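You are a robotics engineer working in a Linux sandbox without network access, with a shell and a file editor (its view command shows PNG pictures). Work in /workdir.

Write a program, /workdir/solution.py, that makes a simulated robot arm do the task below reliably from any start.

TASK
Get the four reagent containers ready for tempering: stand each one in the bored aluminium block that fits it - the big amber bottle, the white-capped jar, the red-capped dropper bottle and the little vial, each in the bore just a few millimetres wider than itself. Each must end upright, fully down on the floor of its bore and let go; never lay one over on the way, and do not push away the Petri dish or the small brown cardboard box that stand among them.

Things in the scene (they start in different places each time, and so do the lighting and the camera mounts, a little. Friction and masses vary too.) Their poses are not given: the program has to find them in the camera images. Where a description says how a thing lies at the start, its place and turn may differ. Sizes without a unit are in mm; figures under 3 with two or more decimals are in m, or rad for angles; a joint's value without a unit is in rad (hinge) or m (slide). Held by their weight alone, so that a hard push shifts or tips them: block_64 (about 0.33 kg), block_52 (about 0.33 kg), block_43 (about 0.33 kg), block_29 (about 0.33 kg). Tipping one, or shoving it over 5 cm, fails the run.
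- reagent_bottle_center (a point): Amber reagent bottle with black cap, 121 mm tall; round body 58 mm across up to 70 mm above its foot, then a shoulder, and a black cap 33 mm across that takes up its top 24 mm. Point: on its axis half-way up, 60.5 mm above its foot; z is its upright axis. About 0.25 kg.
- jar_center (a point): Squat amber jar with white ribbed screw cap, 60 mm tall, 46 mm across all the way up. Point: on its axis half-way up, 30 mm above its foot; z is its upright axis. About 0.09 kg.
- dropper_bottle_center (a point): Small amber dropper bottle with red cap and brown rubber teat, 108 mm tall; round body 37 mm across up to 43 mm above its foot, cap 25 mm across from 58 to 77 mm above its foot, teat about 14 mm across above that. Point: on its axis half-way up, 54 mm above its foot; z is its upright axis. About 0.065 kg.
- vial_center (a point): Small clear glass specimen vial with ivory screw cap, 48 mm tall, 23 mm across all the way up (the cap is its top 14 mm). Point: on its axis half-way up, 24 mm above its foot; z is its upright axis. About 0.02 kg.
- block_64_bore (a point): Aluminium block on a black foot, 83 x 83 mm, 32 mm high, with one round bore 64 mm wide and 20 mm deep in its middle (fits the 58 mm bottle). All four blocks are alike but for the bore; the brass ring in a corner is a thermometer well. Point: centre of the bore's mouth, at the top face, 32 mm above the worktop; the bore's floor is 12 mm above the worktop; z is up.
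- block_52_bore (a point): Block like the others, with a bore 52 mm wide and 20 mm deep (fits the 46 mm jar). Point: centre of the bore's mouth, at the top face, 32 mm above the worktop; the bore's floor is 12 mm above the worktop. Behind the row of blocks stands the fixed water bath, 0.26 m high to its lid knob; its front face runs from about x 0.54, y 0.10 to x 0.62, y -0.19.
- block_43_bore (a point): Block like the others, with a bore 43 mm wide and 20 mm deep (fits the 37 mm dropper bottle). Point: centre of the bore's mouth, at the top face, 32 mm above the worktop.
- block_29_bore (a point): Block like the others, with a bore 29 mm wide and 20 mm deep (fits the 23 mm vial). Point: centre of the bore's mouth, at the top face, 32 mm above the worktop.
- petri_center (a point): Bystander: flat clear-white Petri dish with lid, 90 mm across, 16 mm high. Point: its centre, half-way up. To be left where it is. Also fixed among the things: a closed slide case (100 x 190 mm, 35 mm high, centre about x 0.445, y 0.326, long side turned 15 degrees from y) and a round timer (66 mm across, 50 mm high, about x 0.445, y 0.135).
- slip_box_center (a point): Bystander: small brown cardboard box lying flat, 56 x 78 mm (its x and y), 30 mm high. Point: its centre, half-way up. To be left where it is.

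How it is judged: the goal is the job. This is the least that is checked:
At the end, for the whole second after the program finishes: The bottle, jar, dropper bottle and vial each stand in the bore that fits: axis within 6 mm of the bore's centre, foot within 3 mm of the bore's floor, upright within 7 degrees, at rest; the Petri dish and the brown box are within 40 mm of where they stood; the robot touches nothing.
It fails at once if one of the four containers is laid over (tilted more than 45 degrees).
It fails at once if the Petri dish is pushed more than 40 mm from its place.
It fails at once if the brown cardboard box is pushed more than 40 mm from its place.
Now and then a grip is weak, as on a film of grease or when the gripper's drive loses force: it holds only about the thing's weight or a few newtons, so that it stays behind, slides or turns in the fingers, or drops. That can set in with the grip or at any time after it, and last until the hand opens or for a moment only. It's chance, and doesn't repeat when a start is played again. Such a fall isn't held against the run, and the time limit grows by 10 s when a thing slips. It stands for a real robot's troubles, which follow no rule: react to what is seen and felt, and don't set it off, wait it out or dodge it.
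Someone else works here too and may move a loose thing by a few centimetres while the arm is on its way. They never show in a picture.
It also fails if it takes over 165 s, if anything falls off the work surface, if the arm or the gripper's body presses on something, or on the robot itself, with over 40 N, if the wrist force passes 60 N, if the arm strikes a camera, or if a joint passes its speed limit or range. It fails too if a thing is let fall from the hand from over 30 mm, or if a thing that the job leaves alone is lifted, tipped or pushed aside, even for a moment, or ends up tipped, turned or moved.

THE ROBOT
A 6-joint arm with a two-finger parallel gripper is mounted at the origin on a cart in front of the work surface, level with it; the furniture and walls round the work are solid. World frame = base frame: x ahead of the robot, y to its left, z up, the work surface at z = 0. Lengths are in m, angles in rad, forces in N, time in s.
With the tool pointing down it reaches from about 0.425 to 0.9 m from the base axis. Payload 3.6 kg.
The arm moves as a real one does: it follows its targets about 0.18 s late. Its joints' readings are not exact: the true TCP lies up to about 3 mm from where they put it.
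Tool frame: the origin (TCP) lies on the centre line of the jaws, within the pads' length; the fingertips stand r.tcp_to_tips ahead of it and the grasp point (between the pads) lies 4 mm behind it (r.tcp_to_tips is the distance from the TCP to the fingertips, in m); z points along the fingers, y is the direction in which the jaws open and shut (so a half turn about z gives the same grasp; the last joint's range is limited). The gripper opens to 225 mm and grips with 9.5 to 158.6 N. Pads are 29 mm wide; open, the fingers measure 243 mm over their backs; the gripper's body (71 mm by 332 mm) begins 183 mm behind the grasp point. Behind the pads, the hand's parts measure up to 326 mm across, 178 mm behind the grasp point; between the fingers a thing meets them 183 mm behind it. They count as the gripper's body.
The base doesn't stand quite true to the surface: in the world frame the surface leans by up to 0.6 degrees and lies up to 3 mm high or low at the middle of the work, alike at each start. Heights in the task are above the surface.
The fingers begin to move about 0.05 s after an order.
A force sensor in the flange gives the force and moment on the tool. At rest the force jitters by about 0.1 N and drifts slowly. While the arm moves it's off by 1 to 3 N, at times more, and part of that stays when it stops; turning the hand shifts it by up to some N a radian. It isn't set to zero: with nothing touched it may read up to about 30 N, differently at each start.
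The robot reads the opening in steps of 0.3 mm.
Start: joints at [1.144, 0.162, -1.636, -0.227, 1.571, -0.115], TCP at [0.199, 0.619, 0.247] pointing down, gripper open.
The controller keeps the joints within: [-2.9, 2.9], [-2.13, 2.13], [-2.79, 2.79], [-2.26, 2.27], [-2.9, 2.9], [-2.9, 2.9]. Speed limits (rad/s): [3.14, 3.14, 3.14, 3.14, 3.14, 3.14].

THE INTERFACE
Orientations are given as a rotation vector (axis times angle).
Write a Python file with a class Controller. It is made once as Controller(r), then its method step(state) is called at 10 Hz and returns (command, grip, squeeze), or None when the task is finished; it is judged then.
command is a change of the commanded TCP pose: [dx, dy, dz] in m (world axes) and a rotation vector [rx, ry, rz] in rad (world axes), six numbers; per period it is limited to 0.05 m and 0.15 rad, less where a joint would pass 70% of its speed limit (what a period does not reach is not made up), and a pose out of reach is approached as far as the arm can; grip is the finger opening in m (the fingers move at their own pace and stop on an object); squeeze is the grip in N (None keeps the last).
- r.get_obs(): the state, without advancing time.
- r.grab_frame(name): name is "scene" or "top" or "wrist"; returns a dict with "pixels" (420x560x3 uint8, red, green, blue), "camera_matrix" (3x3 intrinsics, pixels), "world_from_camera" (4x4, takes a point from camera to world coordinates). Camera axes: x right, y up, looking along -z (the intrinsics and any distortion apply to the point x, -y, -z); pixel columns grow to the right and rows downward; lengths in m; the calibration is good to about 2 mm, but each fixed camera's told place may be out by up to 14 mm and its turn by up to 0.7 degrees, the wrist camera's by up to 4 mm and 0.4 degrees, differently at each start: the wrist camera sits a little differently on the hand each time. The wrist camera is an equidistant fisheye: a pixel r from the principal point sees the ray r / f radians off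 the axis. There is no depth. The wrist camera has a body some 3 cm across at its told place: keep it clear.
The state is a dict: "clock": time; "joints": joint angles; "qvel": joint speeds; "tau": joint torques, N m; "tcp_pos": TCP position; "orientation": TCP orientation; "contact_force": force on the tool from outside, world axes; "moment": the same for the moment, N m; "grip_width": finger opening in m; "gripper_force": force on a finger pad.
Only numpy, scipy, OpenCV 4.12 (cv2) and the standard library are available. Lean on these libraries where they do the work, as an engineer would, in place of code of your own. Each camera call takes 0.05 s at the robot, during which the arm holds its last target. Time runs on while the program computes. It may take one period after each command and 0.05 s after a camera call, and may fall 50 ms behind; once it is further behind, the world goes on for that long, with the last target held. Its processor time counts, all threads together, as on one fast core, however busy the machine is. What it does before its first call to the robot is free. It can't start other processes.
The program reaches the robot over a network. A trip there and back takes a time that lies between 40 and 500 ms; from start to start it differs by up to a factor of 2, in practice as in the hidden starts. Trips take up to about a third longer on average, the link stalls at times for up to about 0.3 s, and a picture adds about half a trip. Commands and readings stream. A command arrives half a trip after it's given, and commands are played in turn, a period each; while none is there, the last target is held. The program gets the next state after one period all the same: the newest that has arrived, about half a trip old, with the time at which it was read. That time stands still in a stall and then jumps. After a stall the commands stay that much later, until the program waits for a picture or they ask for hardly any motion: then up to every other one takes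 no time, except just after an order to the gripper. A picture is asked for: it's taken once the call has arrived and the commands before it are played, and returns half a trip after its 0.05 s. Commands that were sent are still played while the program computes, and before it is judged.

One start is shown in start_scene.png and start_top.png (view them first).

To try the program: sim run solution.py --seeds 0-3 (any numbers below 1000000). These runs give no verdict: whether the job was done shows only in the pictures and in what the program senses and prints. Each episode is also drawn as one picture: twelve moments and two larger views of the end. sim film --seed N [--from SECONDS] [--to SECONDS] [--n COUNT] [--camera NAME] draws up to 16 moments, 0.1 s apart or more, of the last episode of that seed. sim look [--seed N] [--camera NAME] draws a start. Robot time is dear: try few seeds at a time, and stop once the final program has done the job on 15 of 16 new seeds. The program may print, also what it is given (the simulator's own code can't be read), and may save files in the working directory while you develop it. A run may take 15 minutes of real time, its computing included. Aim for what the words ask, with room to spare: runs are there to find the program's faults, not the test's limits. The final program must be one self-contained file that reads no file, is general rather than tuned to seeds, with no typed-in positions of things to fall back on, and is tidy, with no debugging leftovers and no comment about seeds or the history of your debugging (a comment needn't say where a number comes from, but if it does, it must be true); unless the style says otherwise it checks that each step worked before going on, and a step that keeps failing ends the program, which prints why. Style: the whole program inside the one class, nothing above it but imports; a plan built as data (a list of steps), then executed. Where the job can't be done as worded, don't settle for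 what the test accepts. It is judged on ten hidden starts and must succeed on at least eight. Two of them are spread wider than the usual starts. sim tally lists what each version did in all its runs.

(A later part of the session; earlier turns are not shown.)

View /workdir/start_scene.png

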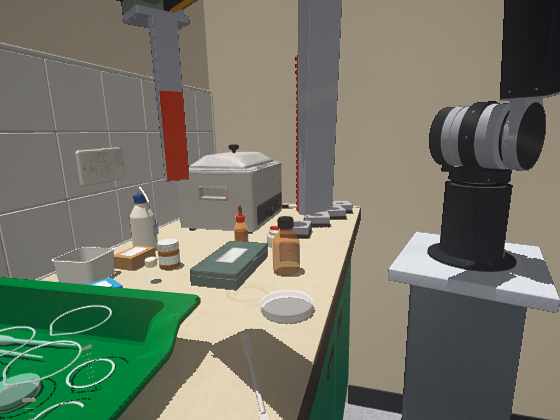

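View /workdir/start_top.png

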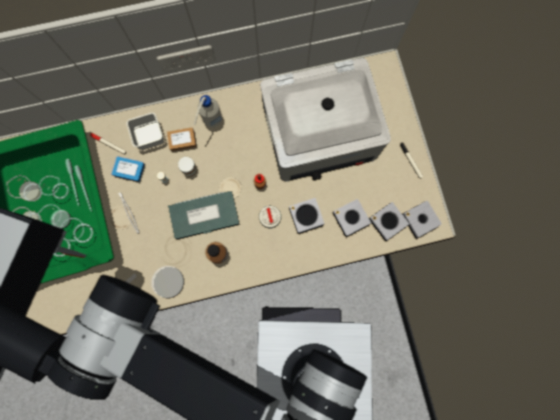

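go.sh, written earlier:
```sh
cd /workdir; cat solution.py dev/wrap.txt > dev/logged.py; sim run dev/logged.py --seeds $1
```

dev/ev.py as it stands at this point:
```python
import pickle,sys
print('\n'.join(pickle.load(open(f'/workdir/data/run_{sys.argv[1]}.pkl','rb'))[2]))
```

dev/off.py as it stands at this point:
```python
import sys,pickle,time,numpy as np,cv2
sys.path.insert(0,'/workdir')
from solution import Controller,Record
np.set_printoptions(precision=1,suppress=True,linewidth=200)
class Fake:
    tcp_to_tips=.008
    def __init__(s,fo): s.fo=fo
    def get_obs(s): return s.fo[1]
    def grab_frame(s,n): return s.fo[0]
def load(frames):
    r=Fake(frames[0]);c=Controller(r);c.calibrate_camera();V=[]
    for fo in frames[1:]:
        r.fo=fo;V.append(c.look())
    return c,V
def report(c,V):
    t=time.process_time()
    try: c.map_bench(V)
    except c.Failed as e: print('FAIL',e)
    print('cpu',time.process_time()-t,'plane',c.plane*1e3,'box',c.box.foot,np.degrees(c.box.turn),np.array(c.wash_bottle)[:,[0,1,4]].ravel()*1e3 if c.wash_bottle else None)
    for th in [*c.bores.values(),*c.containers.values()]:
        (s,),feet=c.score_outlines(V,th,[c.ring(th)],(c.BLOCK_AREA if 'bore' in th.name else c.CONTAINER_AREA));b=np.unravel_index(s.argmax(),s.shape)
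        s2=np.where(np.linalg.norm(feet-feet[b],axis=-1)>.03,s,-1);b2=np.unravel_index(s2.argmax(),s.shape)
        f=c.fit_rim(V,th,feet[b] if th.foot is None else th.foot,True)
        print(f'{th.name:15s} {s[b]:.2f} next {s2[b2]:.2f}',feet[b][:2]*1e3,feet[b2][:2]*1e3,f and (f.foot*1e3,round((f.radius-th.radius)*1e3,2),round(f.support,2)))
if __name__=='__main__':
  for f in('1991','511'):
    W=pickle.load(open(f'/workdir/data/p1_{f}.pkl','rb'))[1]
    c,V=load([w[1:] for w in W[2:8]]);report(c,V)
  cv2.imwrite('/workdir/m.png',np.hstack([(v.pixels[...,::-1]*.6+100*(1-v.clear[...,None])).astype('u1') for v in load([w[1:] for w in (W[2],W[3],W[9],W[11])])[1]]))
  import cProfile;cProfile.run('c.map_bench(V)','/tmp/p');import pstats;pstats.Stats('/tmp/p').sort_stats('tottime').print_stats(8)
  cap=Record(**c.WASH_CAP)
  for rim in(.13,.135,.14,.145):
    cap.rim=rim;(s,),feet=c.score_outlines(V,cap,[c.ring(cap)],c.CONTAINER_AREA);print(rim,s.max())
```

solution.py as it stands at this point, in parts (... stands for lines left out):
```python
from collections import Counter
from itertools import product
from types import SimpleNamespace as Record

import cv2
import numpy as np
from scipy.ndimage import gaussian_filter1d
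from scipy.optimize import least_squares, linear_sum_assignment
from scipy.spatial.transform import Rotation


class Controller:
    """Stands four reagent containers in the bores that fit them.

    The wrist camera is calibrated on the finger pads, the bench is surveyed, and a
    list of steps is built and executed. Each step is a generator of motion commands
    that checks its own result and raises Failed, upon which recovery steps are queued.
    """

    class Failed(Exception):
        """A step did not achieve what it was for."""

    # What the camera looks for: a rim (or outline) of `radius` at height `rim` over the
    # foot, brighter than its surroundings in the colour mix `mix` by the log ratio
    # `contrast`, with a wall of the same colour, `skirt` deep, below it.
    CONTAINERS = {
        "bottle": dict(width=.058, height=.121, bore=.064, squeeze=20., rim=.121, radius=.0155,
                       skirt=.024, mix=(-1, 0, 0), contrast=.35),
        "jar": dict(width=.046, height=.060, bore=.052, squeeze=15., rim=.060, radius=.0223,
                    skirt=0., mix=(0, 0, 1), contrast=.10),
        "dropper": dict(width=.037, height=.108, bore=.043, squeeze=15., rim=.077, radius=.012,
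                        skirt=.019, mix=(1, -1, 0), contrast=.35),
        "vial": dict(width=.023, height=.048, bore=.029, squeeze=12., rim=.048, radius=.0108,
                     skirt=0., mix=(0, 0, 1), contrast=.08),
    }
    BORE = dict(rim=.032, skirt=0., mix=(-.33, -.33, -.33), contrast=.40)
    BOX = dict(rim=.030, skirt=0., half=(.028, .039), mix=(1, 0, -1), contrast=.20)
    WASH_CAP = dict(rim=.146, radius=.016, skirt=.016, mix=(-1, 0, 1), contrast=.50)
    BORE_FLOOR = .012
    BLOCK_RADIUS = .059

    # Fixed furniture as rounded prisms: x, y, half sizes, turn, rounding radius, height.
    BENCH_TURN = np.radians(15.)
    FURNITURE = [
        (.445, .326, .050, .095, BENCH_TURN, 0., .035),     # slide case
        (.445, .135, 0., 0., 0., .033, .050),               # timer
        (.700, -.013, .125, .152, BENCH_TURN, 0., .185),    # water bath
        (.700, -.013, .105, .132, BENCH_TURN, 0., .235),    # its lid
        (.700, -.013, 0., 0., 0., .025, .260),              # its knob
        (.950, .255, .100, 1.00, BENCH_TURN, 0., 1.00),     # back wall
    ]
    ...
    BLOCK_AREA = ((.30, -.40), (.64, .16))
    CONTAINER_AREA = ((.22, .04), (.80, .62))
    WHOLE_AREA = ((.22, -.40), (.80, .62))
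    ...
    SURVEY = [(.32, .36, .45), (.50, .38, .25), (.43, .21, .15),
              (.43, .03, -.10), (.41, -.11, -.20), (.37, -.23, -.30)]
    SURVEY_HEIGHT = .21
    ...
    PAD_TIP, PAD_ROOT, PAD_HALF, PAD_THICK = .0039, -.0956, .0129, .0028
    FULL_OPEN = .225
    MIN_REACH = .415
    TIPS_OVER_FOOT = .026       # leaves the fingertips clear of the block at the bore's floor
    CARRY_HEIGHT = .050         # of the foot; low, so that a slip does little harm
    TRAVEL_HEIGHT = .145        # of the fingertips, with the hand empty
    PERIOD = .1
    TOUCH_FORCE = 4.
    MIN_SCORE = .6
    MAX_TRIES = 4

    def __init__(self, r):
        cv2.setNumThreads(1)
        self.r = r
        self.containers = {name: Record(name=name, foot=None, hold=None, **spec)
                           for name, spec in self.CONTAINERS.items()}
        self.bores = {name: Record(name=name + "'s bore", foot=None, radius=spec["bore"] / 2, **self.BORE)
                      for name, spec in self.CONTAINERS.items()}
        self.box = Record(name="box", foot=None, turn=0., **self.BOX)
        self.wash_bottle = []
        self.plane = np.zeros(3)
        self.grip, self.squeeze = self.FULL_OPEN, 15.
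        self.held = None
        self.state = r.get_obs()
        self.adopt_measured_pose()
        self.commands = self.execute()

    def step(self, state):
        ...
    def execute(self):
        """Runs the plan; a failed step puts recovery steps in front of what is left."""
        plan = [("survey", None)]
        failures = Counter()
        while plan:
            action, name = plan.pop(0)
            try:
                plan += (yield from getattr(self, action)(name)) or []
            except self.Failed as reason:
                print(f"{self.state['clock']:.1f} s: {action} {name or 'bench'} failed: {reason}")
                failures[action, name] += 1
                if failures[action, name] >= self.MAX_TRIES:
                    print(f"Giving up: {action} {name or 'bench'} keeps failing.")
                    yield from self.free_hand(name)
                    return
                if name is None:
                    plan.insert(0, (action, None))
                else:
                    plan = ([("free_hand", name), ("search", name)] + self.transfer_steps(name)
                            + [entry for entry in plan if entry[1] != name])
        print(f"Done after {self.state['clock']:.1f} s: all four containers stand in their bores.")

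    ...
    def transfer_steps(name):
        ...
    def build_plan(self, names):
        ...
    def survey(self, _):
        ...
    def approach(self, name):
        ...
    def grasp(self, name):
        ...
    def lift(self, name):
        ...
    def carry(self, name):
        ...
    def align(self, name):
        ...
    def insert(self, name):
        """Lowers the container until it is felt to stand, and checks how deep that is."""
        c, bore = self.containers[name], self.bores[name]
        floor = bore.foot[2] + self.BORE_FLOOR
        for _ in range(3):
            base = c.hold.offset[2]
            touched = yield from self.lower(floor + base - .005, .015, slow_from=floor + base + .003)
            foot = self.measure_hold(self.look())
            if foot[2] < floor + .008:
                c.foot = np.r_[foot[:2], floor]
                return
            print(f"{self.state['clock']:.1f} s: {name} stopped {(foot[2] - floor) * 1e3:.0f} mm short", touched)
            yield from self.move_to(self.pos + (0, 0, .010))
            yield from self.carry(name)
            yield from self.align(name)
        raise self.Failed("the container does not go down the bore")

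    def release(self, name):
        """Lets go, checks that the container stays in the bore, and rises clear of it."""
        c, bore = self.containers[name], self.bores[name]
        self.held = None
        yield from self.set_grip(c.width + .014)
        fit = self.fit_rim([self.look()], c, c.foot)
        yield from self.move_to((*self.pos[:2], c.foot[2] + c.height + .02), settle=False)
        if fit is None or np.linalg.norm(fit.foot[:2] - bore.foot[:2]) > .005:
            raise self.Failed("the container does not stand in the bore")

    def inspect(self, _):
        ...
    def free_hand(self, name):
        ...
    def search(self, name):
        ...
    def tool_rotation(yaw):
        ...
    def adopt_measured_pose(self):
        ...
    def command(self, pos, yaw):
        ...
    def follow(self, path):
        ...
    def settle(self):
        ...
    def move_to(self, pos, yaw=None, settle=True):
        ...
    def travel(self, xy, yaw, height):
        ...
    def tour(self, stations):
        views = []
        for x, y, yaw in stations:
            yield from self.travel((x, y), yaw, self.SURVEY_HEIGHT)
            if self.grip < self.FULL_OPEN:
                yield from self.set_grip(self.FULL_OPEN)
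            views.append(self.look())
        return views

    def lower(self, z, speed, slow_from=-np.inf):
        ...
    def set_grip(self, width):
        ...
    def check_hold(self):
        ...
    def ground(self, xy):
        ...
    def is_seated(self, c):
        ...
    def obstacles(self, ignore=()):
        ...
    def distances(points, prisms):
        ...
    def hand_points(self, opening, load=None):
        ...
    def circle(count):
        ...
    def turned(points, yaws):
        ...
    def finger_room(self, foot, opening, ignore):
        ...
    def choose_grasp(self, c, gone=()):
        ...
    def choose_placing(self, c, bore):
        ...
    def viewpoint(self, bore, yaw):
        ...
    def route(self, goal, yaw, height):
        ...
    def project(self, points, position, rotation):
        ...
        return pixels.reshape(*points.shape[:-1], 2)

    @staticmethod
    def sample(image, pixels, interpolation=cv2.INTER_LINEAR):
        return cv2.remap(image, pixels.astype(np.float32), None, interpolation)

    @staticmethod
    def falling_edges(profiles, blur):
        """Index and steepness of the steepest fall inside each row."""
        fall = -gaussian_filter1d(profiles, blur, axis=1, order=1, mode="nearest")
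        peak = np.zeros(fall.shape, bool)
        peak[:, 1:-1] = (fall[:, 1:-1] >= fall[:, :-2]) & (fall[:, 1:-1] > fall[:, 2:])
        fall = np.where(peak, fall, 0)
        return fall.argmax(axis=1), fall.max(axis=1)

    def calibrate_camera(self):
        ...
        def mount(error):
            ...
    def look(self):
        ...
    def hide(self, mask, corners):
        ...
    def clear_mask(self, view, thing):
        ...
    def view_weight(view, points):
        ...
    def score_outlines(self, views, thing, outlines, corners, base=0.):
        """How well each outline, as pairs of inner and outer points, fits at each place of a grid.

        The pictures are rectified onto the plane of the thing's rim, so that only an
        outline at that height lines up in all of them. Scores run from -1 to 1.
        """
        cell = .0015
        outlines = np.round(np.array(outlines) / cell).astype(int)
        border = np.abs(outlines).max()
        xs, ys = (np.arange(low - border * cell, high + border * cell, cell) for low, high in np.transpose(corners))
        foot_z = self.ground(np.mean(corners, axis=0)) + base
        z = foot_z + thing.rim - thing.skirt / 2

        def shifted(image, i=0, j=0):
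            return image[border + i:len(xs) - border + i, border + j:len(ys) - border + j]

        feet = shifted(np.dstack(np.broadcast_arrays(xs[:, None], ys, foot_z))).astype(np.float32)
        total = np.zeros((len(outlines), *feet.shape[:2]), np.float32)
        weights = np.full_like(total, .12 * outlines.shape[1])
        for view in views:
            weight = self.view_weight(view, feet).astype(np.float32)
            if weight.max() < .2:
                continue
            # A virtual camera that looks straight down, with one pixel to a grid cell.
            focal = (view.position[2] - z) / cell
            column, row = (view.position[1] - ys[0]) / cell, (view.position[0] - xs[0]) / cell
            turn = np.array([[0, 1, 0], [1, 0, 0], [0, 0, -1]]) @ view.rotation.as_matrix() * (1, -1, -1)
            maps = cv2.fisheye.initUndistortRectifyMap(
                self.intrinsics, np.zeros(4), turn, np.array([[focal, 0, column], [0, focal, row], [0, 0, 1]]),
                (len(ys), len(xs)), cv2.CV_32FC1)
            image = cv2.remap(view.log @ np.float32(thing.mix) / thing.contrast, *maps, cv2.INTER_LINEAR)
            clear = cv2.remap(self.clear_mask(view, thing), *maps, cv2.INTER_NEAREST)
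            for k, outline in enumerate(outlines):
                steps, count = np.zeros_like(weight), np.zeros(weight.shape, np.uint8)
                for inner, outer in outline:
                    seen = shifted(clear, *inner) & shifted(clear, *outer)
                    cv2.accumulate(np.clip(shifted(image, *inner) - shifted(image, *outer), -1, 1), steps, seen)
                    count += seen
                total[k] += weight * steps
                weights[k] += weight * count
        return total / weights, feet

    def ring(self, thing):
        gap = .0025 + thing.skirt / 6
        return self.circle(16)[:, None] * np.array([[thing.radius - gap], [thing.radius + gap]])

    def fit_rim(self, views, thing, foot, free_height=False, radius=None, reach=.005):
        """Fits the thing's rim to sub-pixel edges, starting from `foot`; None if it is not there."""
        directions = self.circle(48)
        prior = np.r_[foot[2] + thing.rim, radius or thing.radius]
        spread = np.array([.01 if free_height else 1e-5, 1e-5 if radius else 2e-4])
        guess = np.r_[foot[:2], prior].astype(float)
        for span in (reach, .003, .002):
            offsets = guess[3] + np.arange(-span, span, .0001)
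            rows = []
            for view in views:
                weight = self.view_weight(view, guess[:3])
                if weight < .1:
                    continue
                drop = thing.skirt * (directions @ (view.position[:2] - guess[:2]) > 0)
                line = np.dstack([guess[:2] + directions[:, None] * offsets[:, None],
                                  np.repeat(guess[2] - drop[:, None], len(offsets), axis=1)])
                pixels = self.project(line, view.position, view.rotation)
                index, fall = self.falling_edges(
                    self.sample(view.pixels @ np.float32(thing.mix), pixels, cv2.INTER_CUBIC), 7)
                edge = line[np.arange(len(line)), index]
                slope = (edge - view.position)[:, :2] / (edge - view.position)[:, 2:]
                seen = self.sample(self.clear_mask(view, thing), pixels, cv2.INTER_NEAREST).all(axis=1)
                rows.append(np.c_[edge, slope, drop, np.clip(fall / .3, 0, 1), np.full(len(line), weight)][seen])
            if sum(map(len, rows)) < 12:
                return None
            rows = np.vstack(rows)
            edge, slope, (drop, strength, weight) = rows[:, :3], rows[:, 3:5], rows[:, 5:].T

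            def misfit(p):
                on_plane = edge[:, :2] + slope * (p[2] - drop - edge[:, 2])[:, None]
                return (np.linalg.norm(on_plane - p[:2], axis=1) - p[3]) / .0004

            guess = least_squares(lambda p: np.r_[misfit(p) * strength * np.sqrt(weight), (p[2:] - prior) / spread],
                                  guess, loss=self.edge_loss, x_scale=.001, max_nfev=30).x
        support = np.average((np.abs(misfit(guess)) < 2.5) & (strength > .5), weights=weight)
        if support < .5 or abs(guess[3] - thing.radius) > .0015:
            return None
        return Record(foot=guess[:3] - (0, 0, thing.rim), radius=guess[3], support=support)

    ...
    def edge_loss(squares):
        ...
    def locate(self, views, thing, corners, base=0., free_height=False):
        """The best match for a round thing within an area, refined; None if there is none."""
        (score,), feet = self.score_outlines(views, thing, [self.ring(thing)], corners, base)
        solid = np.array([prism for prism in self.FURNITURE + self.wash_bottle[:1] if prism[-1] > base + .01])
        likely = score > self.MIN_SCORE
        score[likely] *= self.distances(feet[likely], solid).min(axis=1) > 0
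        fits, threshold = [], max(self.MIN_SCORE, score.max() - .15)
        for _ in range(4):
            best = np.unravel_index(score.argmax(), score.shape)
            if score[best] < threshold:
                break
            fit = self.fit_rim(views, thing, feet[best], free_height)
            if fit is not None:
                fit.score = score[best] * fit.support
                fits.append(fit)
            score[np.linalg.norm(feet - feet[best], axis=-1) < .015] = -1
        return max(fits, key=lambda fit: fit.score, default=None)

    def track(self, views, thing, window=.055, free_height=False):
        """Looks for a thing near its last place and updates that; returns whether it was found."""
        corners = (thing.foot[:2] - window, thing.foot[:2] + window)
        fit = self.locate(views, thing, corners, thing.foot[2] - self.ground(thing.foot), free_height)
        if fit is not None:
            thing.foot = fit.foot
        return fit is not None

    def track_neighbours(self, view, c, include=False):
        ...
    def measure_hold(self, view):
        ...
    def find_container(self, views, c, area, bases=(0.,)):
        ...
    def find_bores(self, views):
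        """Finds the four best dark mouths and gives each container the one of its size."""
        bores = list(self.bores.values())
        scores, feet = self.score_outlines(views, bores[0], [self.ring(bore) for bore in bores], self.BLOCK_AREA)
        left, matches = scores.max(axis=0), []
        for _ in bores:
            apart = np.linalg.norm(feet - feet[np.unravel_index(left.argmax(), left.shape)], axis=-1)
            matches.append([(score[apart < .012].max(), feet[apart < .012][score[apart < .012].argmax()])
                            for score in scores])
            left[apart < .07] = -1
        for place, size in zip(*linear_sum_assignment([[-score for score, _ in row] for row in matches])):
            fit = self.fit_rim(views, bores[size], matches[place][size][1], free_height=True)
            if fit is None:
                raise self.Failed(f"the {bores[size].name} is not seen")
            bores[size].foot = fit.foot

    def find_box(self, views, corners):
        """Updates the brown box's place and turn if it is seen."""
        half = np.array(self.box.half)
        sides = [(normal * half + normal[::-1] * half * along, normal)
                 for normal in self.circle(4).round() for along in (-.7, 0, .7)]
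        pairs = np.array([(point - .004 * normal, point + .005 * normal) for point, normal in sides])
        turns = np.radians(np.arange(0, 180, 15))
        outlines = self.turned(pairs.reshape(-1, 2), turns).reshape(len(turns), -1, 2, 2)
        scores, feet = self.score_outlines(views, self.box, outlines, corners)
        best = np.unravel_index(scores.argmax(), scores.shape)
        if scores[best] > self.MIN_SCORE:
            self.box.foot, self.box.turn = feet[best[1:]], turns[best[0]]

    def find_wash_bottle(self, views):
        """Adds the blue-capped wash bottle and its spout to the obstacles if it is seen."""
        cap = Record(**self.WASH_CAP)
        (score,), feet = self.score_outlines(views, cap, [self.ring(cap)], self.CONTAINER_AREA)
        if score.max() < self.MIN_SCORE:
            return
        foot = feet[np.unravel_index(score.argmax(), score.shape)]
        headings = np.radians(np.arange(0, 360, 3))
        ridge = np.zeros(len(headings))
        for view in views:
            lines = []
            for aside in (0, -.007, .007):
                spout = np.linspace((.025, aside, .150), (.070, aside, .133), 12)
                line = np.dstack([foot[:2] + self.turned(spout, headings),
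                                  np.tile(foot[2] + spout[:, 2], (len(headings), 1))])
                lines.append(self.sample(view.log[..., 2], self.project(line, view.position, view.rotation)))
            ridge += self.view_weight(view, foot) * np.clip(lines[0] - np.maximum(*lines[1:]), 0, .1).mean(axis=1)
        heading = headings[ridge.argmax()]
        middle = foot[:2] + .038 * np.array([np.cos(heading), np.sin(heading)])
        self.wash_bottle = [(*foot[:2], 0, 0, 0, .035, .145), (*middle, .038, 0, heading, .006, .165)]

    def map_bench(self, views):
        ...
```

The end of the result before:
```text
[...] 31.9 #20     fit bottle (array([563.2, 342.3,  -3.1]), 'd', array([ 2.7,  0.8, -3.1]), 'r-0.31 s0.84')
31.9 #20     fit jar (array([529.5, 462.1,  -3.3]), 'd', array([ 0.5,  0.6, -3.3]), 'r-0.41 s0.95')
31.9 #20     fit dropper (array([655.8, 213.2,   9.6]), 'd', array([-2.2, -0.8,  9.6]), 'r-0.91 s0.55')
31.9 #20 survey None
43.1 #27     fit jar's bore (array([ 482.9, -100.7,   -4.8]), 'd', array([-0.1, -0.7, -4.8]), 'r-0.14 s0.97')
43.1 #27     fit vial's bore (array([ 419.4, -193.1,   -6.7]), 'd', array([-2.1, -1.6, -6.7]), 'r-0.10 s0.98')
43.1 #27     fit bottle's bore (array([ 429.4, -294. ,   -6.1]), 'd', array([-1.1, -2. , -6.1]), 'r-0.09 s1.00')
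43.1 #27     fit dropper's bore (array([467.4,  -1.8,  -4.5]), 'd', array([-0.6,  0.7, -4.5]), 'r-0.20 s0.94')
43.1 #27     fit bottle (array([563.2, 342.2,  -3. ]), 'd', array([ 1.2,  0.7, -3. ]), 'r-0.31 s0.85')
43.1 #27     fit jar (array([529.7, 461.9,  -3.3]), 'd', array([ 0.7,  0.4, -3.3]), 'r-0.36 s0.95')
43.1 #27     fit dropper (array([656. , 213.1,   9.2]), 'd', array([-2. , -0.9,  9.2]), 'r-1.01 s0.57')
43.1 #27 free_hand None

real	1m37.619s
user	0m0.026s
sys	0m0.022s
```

```bash
cd /workdir; cat > dev/vv.py <<'E'
from off import *
log,F,ev=pickle.load(open(f'/workdir/data/run_{sys.argv[1]}.pkl','rb'))
c,V=load([f[:2] for f in F[:7]]);report(c,V)
rows=[]
for th in c.containers.values():
    (s,),feet=c.score_outlines(V,th,[c.ring(th)],c.CONTAINER_AREA)
    foot=th.foot if th.foot is not None else np.array([.347,.237,0])
    row=[]
    for v in V:
        p=c.project(foot[None]+(0,0,th.rim),v.position,v.rotation)[0]
        row.append(cv2.resize(cv2.getRectSubPix(v.pixels[...,::-1].astype('u1'),(60,60),tuple(p)),(280,280),interpolation=2))
    rows.append(np.hstack(row))
cv2.imwrite('/workdir/m.png',np.vstack(rows))
E
python3 dev/vv.py 1991
```

View /workdir/m.png

```text
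FAIL the vial is not seen
cpu 1.102537084 plane [0. 0. 0.] box None 0.0 [ 748.   319.     0.   713.3  334.5 2722.7]
bottle's bore   0.90 next 0.31 [ 429. -292.] [ 475.5 -101.5] (array([ 429.2, -294.1,   -5.6]), np.float64(-0.12), np.float64(0.98))
jar's bore      0.90 next 0.53 [ 483.  -101.5] [ 430.5 -286. ] (array([ 482.2, -101. ,   -4.8]), np.float64(-0.19), np.float64(0.95))
dropper's bore  0.87 next 0.59 [468.   -2.5] [ 481.5 -104.5] (array([466.9,  -2.2,  -4.2]), np.float64(-0.2), np.float64(0.85))
vial's bore     0.91 next 0.50 [ 420.  -191.5] [463.5   5. ] (array([ 419.1, -193.5,   -6.3]), np.float64(-0.09), np.float64(0.97))
bottle          0.95 next 0.73 [560.5 341.5] [242.5 337. ] (array([562.8, 342. ,  -3.3]), np.float64(-0.34), np.float64(0.79))
jar             0.95 next 0.54 [529.  461.5] [580. 541.] (array([529.4, 461.6,  -3.8]), np.float64(-0.35), np.float64(0.88))
dropper         0.72 next 0.49 [656.5 215.5] [577. 529.] None
vial            0.60 next 0.58 [451.  119.5] [425.5 353.5] (array([450.4, 119.3,  -3.8]), np.float64(-0.02), np.float64(0.58))
```

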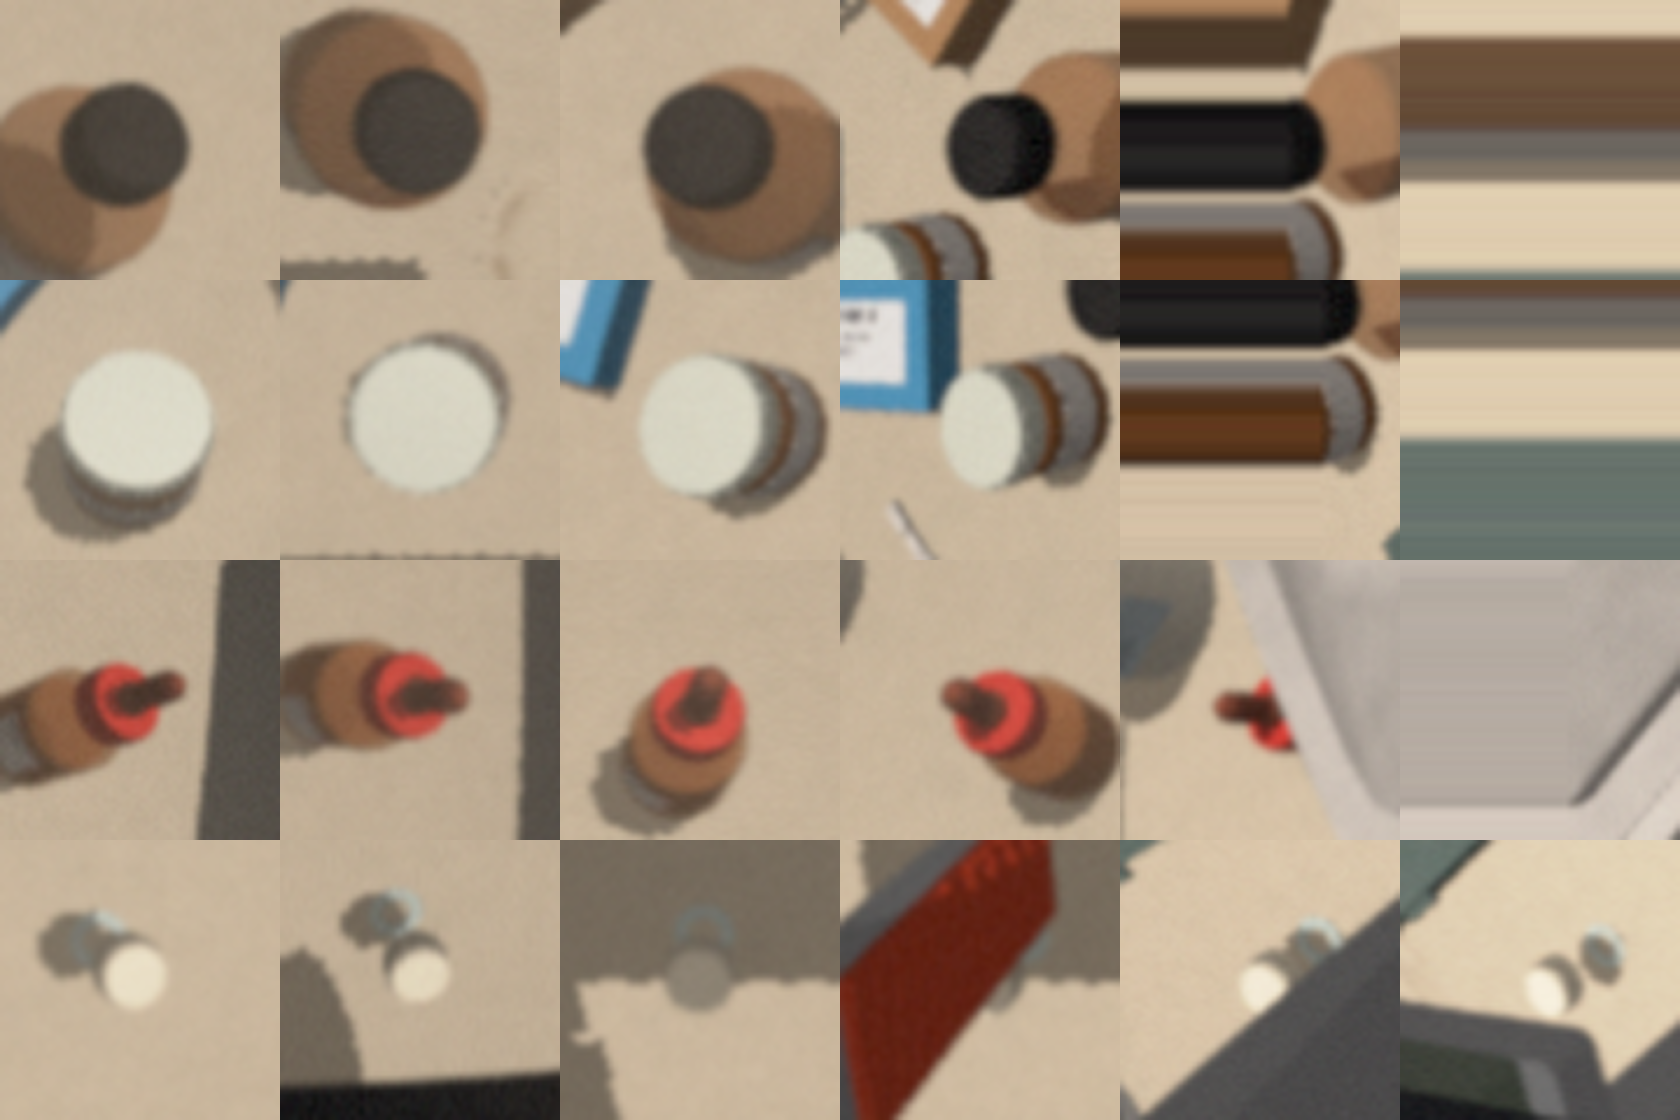

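```bash
cd /workdir; python3 - <<'E'
s=open('solution.py').read()
def rep(a,b,n=1):
    global s
    assert s.count(a)>=1,a
    s=s.replace(a,b)
def cut(a,b,new):
    global s
    i=s.index(a);j=s.index(b,i);s=s[:i]+new+s[j:]
cut('    # What the camera looks for','    BORE_FLOOR','''    # What the camera looks for: a rim of `radius` at height `rim` over the foot, with a wall
    # of the same colour, `skirt` deep, below it, and perhaps a `teat` standing on it. It is
    # brighter than its surroundings in the colour `mix` of the log picture, by about `contrast`,
    # and in `edge_mix` of the plain one; a `pale` rim can also be darker, in the hand's shadow.
    PLAIN = dict(foot=None, skirt=0., teat=0., pale=False)
    CONTAINERS = {
        "bottle": dict(PLAIN, width=.058, height=.121, bore=.064, squeeze=20., rim=.121, radius=.0153,
                       skirt=.024, mix=(-1, 0, 0), edge_mix=(-1, 0, 0), contrast=.35),
        "jar": dict(PLAIN, width=.046, height=.060, bore=.052, squeeze=15., rim=.060, radius=.0221,
                    pale=True, mix=(0, 0, 1), edge_mix=(0, 0, 1), contrast=.08),
        "dropper": dict(PLAIN, width=.037, height=.108, bore=.043, squeeze=15., rim=.077, radius=.012,
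                        skirt=.019, teat=.031, mix=(1, -1, 0), edge_mix=(1, -1.9, 0), contrast=.35),
        "vial": dict(PLAIN, width=.023, height=.048, bore=.029, squeeze=12., rim=.048, radius=.0107,
                     pale=True, mix=(0, 0, 1), edge_mix=(0, 0, 1), contrast=.08),
    }
    BORE = dict(PLAIN, rim=.032, mix=(-.33, -.33, -.33), edge_mix=(-.33, -.33, -.33), contrast=.40)
    BOX = dict(PLAIN, rim=.030, half=(.028, .039), mix=(1, 0, -1), contrast=.20)
    WASH_CAP = dict(PLAIN, rim=.146, radius=.016, skirt=.016, mix=(-1, 0, 1), contrast=.50)
''')
rep("name=name, foot=None, hold","name=name, hold");rep('''bore", foot=None, radius''','''bore", radius''');rep('"box", foot=None,','"box",')
rep('"""How well each outline, as pairs of inner and outer points, fits at each place of a grid.','"""How well each outline, as rows of point and outward normal, fits at each place of a grid.')
rep("Scores run from -1 to 1.","A perfect match scores about 1.")
rep('''        outlines = np.round(np.array(outlines) / cell).astype(int)
        border = np.abs(outlines).max()
''','''        outlines = np.array(outlines)
        border = int(np.abs(outlines[..., :2]).max() / cell) + 1
        blur = (.0012 + thing.skirt / 15) / cell
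''')
cut("            clear = cv2.remap(self.clear_mask","        return total / weights",'''            image = cv2.GaussianBlur(image, (0, 0), blur)
            clear = cv2.remap(self.clear_mask(view, thing), *maps, cv2.INTER_NEAREST)
            clear = cv2.erode(clear, np.ones((3, 3), np.uint8))
            slope_x, slope_y = (3 * blur * slope for slope in np.gradient(image))
            scale = clear / np.maximum(cv2.magnitude(slope_x, slope_y), 1)
            slope_x, slope_y = slope_x * scale, slope_y * scale
            for k, outline in enumerate(outlines):
                agreement, count = np.zeros_like(weight), np.zeros(weight.shape, np.uint8)
                for x, y, normal_x, normal_y in outline.tolist():
                    i, j = round(x / cell), round(y / cell)
                    here_x, here_y = shifted(slope_x, i, j), shifted(slope_y, i, j)
                    fall = cv2.addWeighted(here_x, -normal_x, here_y, -normal_y, 0)
                    askew = cv2.addWeighted(here_x, -normal_y, here_y, normal_x, 0)
                    agreement += np.maximum(fall, -.6 * fall if thing.pale else 0) ** 2 - askew ** 2 / 2
                    count += shifted(clear, i, j)
                total[k] += weight * agreement
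                weights[k] += weight * count
''')
cut("    def ring(","    def fit_rim",'''    def ring(self, thing):
        return np.c_[self.circle(20) * thing.radius, self.circle(20)]

''')
rep('''    def falling_edges(profiles, blur):
        """Index and steepness of the steepest fall inside each row."""
        fall = -gaussian_filter1d(profiles, blur, axis=1, order=1, mode="nearest")
''','''    def falling_edges(profiles, blur, rise_weight=0.):
        """Index and steepness of the steepest fall inside each row; rises count by their weight."""
        fall = -gaussian_filter1d(profiles, blur, axis=1, order=1, mode="nearest")
        fall = np.maximum(fall, -rise_weight * fall)
''')
cut("                drop = thing.skirt *","                line = np.dstack",'''                slant = (guess[:2] - view.position[:2]) / (view.position[2] - guess[2])
                facing = directions @ slant < 0
                drop = thing.skirt * facing
''')
cut("                index, fall = self.falling_edges(\n","                edge = line",'''                profiles = self.sample(view.pixels @ np.float32(thing.edge_mix), pixels, cv2.INTER_CUBIC)
                index, fall = self.falling_edges(profiles, 7, .5 * (thing.pale & ~facing)[:, None])
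''')
rep('''                rows.append(np.c_[edge, slope, drop, np.clip(fall / .3, 0, 1)''','''                if thing.teat:
                    teat = np.linspace(0, thing.teat * slant, 6)
                    seen &= cdist(directions * thing.radius, teat).min(axis=1) > .008
                rows.append(np.c_[edge, slope, drop, np.clip(fall / .2, 0, 1)''')
rep("from scipy.spatial.transform","from scipy.spatial.distance import cdist\nfrom scipy.spatial.transform")
cut("        corners = (thing.foot[:2] - window","        if fit is not None:\n            thing.foot",'''        fit = self.fit_rim(views, thing, thing.foot, free_height)
        if fit is None or fit.support < .7:
            corners = (thing.foot[:2] - window, thing.foot[:2] + window)
            fit = self.locate(views, thing, corners, thing.foot[2] - self.ground(thing.foot), free_height) or fit
''')
cut("        left, matches = scores.max","    def find_box",'''        left, fits = scores.max(axis=0), []
        for _ in bores:
            apart = np.linalg.norm(feet - feet[np.unravel_index(left.argmax(), left.shape)], axis=-1)
            near = apart < .015
            fits.append([self.fit_rim(views, bore, feet[near][score[near].argmax()], free_height=True)
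                         if score[near].max() > self.MIN_SCORE else None for bore, score in zip(bores, scores)])
            left[apart < .07] = -1
        support = [[fit.support if fit else 0 for fit in row] for row in fits]
        for place, size in zip(*linear_sum_assignment(support, maximize=True)):
            if fits[place][size] is None:
                raise self.Failed(f"the {bores[size].name} is not seen")
            bores[size].foot = fits[place][size].foot

''')
cut("        sides = [(normal * half","        scores, feet = self.score_outlines(views, self.box",'''        normals = np.repeat(self.circle(4).round(), 3, axis=0)
        points = (normals + normals[:, ::-1] * np.tile((-.7, 0, .7), 4)[:, None]) * half
        turns = np.radians(np.arange(0, 180, 15))
        outlines = np.dstack([self.turned(points, turns), self.turned(normals, turns)])
''')
rep("MIN_SCORE = .6","MIN_SCORE = .4")
open('solution.py','w').write(s)
E
python3 dev/off.py | head -18; python3 dev/vv.py 1991
```

```text
cpu 1.9450402019999997 plane [-3.7  0.7  5.4] box [ 0.7  0.4 -0. ] 45.0 [ 749.5  320.5    0.   714.   334.1 2775.1]
bottle's bore   0.74 next 0.29 [ 430.5 -293.5] [ 478.5 -107.5] (array([ 429.4, -295. ,   -6.4]), np.float64(-0.16), np.float64(1.0))
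jar's bore      0.86 next 0.41 [ 483.  -101.5] [ 429.  -287.5] (array([ 483.1, -101.4,   -5.2]), np.float64(-0.04), np.float64(0.95))
dropper's bore  0.88 next 0.47 [466.5  -2.5] [483. -97.] (array([466.6,  -2.4,  -4.2]), np.float64(-0.14), np.float64(0.94))
vial's bore     0.59 next 0.41 [ 420.  -194.5] [462.  -7.] (array([ 420.5, -193.6,   -5.3]), np.float64(-0.35), np.float64(0.86))
bottle          0.84 next 0.50 [563.5 341.5] [776.5 575.5] (array([563.7, 342. ,  -2.6]), np.float64(-0.26), np.float64(0.8))
jar             0.90 next 0.38 [529.  461.5] [571. 538.] (array([530.1, 461.1,  -4.1]), np.float64(-0.04), np.float64(0.84))
dropper         0.61 next 0.26 [658.  212.5] [571. 538.] (array([657.4, 214.2,   1.6]), np.float64(-0.5), np.float64(0.71))
vial            0.76 next 0.45 [346.  236.5] [274.  473.5] (array([347.4, 237.4,  -1.3]), np.float64(-0.23), np.float64(0.94))
cpu 2.012458543 plane [-3.4 -3.6  8. ] box [ 0.7  0.4 -0. ] 45.0 [ 746.5  322.     0.   711.8  337.5 2722.7]
bottle's bore   0.71 next 0.29 [ 448.5 -196. ] [ 456.  -281.5] (array([ 447.5, -196.6,   -7. ]), np.float64(-0.34), np.float64(0.9))
jar's bore      0.64 next 0.57 [ 459. -295.] [ 450. -190.] (array([ 458. , -297.3,   -7. ]), np.float64(-0.33), np.float64(0.95))
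dropper's bore  0.81 next 0.76 [459.  14.] [ 459.  -293.5] (array([458. ,  14.4,  -3.2]), np.float64(-0.12), np.float64(0.93))
vial's bore     0.78 next 0.48 [453. -88.] [456.  20.] (array([452.5, -88.1,  -2.8]), np.float64(-0.06), np.float64(0.94))
bottle          0.76 next 0.50 [650.5 215.5] [775.  581.5] (array([652.6, 215.7,  -3.1]), np.float64(-0.3), np.float64(0.68))
jar             0.91 next 0.44 [541.  359.5] [670. 478.] (array([541.2, 359.8,  -3.5]), np.float64(0.11), np.float64(0.85))
dropper         0.83 next 0.27 [430. 469.] [571. 538.] (array([430.2, 468.7,   0.3]), np.float64(0.4), np.float64(0.79))
vial            0.80 next 0.42 [326.5 367. ] [452.5 121. ] (array([326.8, 365.9,  -0.7]), np.float64(-0.16), np.float64(0.82))
cpu 2.8101797389999996 plane [-3.8  1.   3.8] box [ 0.7  0.4 -0. ] 45.0 [ 748.   320.5    0.   712.5  334.1 2775.1]
bottle's bore   0.86 next 0.28 [ 429.  -293.5] [ 489. -106.] (array([ 429.2, -294.1,   -5.6]), np.float64(-0.13), np.float64(0.97))
jar's bore      0.85 next 0.40 [ 483.  -101.5] [ 427.5 -286. ] (array([ 482.2, -101. ,   -4.9]), np.float64(-0.19), np.float64(0.95))
dropper's bore  0.80 next 0.45 [466.5  -2.5] [486.  -98.5] (array([466.9,  -2.2,  -4.2]), np.float64(-0.19), np.float64(0.85))
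vial's bore     0.83 next 0.41 [ 420. -193.] [462.   -5.5] (array([ 419.1, -193.4,   -6.2]), np.float64(-0.1), np.float64(0.97))
bottle          0.85 next 0.46 [562.  341.5] [766. 481.] (array([562.8, 342. ,  -3.2]), np.float64(-0.16), np.float64(0.79))
jar             0.91 next 0.40 [529.  461.5] [568.  533.5] (array([529.4, 461.6,  -3.8]), np.float64(-0.19), np.float64(0.89))
dropper         0.56 next 0.27 [658.  212.5] [569.5 533.5] (array([657.5, 213.7,  -0.2]), np.float64(-0.19), np.float64(0.74))
vial            0.65 next 0.42 [346.  236.5] [446.5 149.5] (array([346.7, 238.3,  -1.6]), np.float64(-0.13), np.float64(0.89))
```

```bash
cd /workdir; cat > dev/ed.py <<'E'
s=open('/workdir/solution.py').read()
def rep(a,b):
    global s
    assert s.count(a)>=1,a
    s=s.replace(a,b)
def cut(a,b,new):
    global s
    i=s.index(a);j=s.index(b,i);s=s[:i]+new+s[j:]
def save(): open('/workdir/solution.py','w').write(s)
E
python3 - <<'E'
exec(open('dev/ed.py').read())
rep("        failures = Counter()\n","")
rep("failures[action","self.failures[action")
rep("        self.held = None\n        self.state","        self.held = None\n        self.failures = Counter()\n        self.state")
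rep('''        views = []
        for x, y, yaw in stations:
            yield from self.travel((x, y), yaw, self.SURVEY_HEIGHT)''','''        """Takes a picture at each station; after a failure the hand, and so its shadow, is turned."""
        turn = (0, -.4, .3)[sum(self.failures.values()) % 3]
        views = []
        for x, y, yaw in stations:
            yield from self.travel((x, y), yaw + turn, self.SURVEY_HEIGHT)''')
save()
E
time sh dev/go.sh 1; python3 dev/ev.py 1991
```

```text
seed 1: stopped at 22.26 s: the arm or the gripper's body pressed on something with over 40 N (gripper body/arm wrist3 on wall_x1_c0) (22.26 s, 1.0 s of it while the program computed)
  peaks (forces smoothed over 0.04 s; joint_speed as a share of its limit): {'wrist_N': 82.52, 'joint_speed': 0.29}
seed 1 drawn, picture: /workdir/pics/film_5_1.png
1 run
0.0 #-1 survey None
9.6 #6     fit vial's bore (array([ 419.1, -193.5,   -6.3]), 'd', array([-0.9, -2. , -6.3]), 'r-0.09 s0.98')
9.6 #6     fit jar's bore (array([ 482.2, -101. ,   -4.8]), 'd', array([-0.8,  0.5, -4.8]), 'r-0.19 s0.95')
9.6 #6     fit bottle's bore (array([ 429.2, -294. ,   -5.2]), 'd', array([ 0.2, -2. , -5.2]), 'r-0.12 s0.98')
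9.6 #6     fit dropper's bore (array([466.9,  -2.2,  -4.2]), 'd', array([-1.1,  0.3, -4.2]), 'r-0.18 s0.87')
9.6 #6     fit bottle (array([562.8, 342. ,  -3.2]), 'd', array([ 2.3,  0.5, -3.2]), 'r-0.33 s0.79')
9.6 #6     fit jar (array([529.5, 461.6,  -3.9]), 'd', array([ 0.5,  0.1, -3.9]), 'r-0.33 s0.85')
9.6 #6     fit dropper (array([656.4, 214.1,   3.8]), 'd', array([-0.1, -1.4,  3.8]), 'r-1.18 s0.62')
9.6 #6 survey None
20.8 #13     fit jar's bore (array([ 482.6, -100.6,   -5.1]), 'd', array([-0.4, -0.6, -5.1]), 'r-0.15 s0.95')
20.8 #13     fit vial's bore (array([ 419.3, -193.1,   -6.8]), 'd', array([-2.2, -1.6, -6.8]), 'r-0.11 s0.98')
20.8 #13     fit bottle's bore (array([ 429.3, -293.8,   -5.8]), 'd', array([-1.2, -1.8, -5.8]), 'r-0.16 s1.00')
20.8 #13     fit dropper's bore (array([467.2,  -1.7,  -4.2]), 'd', array([-0.8,  0.8, -4.2]), 'r-0.19 s0.90')
20.8 #13     fit bottle (array([563.1, 342.3,  -3.1]), 'd', array([ 1.1,  0.8, -3.1]), 'r-0.30 s0.84')
20.8 #13     fit jar (array([529.5, 462. ,  -3.2]), 'd', array([ 0.5,  0.5, -3.2]), 'r-0.40 s0.94')
20.8 #13     fit dropper (array([655.7, 213.1,  10. ]), 'd', array([-0.8, -0.9, 10. ]), 'r-0.91 s0.55')
20.8 #13 survey None
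31.9 #20     fit jar's bore (array([ 482.8, -100.6,   -5.1]), 'd', array([-0.2, -0.6, -5.1]), 'r-0.20 s0.97')
31.9 #20     fit vial's bore (array([ 419.5, -193.1,   -6.7]), 'd', array([-2. , -1.6, -6.7]), 'r-0.05 s0.98')
31.9 #20     fit bottle's bore (array([ 429.3, -293.9,   -6.3]), 'd', array([-1.2, -1.9, -6.3]), 'r-0.11 s0.99')
31.9 #20     fit dropper's bore (array([467.3,  -1.8,  -4.3]), 'd', array([-0.7,  0.7, -4.3]), 'r-0.13 s0.91')
31.9 #20     fit bottle (array([563.2, 342.3,  -3.1]), 'd', array([ 2.7,  0.8, -3.1]), 'r-0.31 s0.84')
31.9 #20     fit jar (array([529.5, 462.1,  -3.3]), 'd', array([ 0.5,  0.6, -3.3]), 'r-0.41 s0.95')
31.9 #20     fit dropper (array([655.8, 213.2,   9.6]), 'd', array([-2.2, -0.8,  9.6]), 'r-0.91 s0.55')
31.9 #20 survey None
43.1 #27     fit jar's bore (array([ 482.9, -100.7,   -4.8]), 'd', array([-0.1, -0.7, -4.8]), 'r-0.14 s0.97')
43.1 #27     fit vial's bore (array([ 419.4, -193.1,   -6.7]), 'd', array([-2.1, -1.6, -6.7]), 'r-0.10 s0.98')
43.1 #27     fit bottle's bore (array([ 429.4, -294. ,   -6.1]), 'd', array([-1.1, -2. , -6.1]), 'r-0.09 s1.00')
43.1 #27     fit dropper's bore (array([467.4,  -1.8,  -4.5]), 'd', array([-0.6,  0.7, -4.5]), 'r-0.20 s0.94')
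43.1 #27     fit bottle (array([563.2, 342.2,  -3. ]), 'd', array([ 1.2,  0.7, -3. ]), 'r-0.31 s0.85')
43.1 #27     fit jar (array([529.7, 461.9,  -3.3]), 'd', array([ 0.7,  0.4, -3.3]), 'r-0.36 s0.95')
43.1 #27     fit dropper (array([656. , 213.1,   9.2]), 'd', array([-2. , -0.9,  9.2]), 'r-1.01 s0.57')
43.1 #27 free_hand None

real	0m52.549s
user	0m0.037s
sys	0m0.028s
```

View /workdir/pics/film_5_1.png

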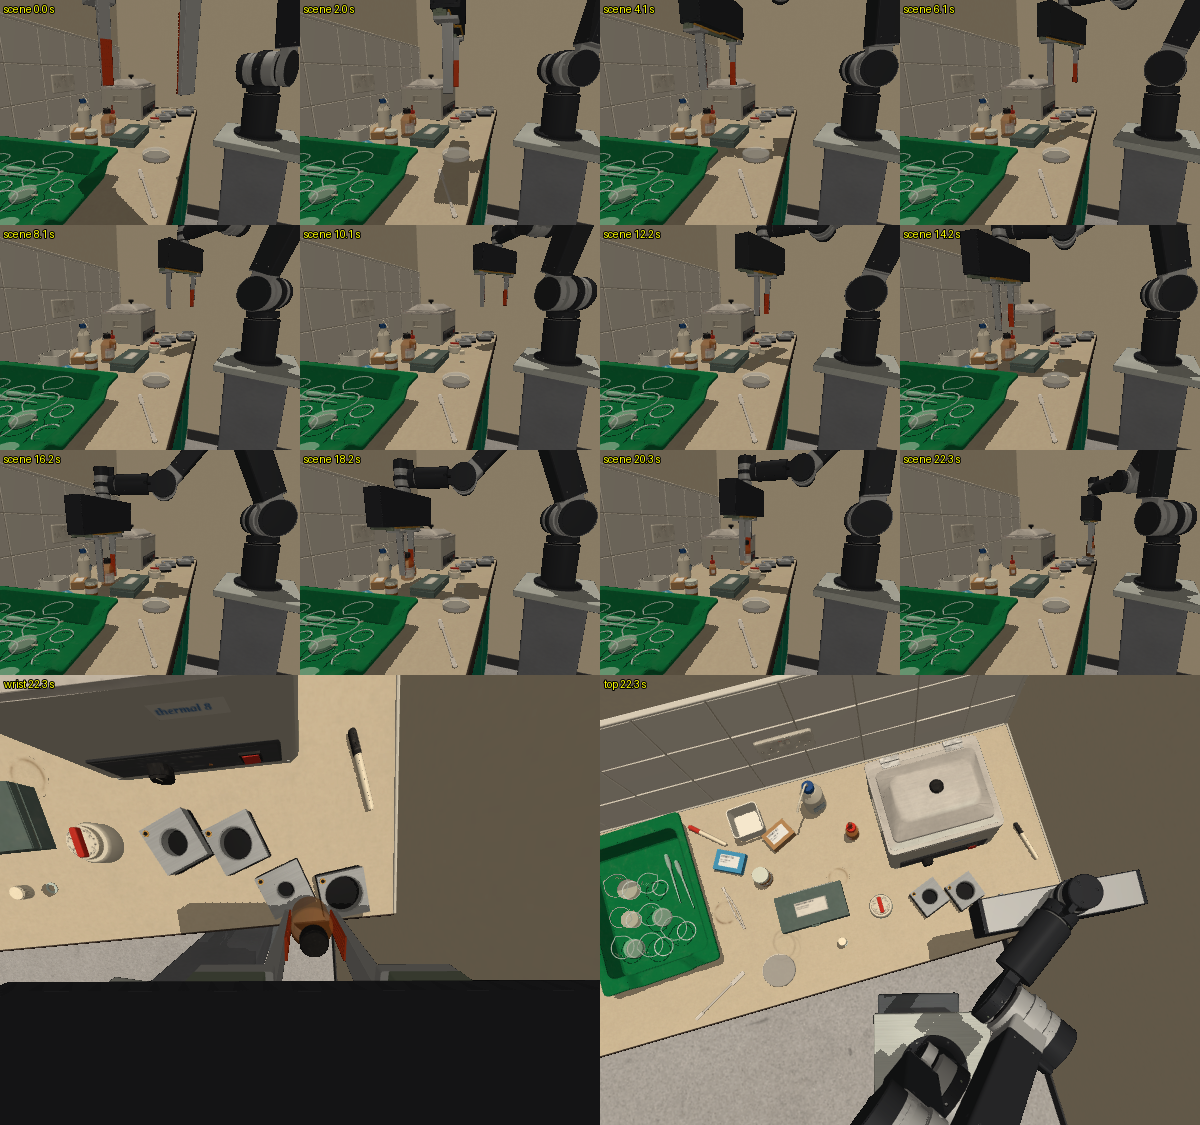

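```bash
cd /workdir; cat > dev/wall.py <<'E'
from off import *
W=pickle.load(open(f'/workdir/data/p1_1991.pkl','rb'))[1]
c,V=load([w[1:] for w in W[2:11]])
t=np.radians(15)
def o(v,z):
    U,Vv=np.meshgrid(np.arange(1.0,.1,-.001),np.arange(.1,-.6,-.001),indexing='ij')
    P=np.dstack([U*np.cos(t)-Vv*np.sin(t),U*np.sin(t)+Vv*np.cos(t),U*0+z])
    im=c.sample(v.pixels[...,::-1],c.project(P,v.position,v.rotation)).astype('u1');im[::100,::4]=(0,0,255);im[::4,::100]=(0,0,255);return im
cv2.imwrite('/workdir/m.png',np.hstack([o(V[4],-.005),o(V[5],-.005),o(V[1],-.004)]))
E
python3 dev/wall.py; sim film --seed 1 --from 21.5 --to 22.3 --n 4 --camera top
```

View /workdir/m.png

```text
picture: /workdir/pics/part_0_1.png
```

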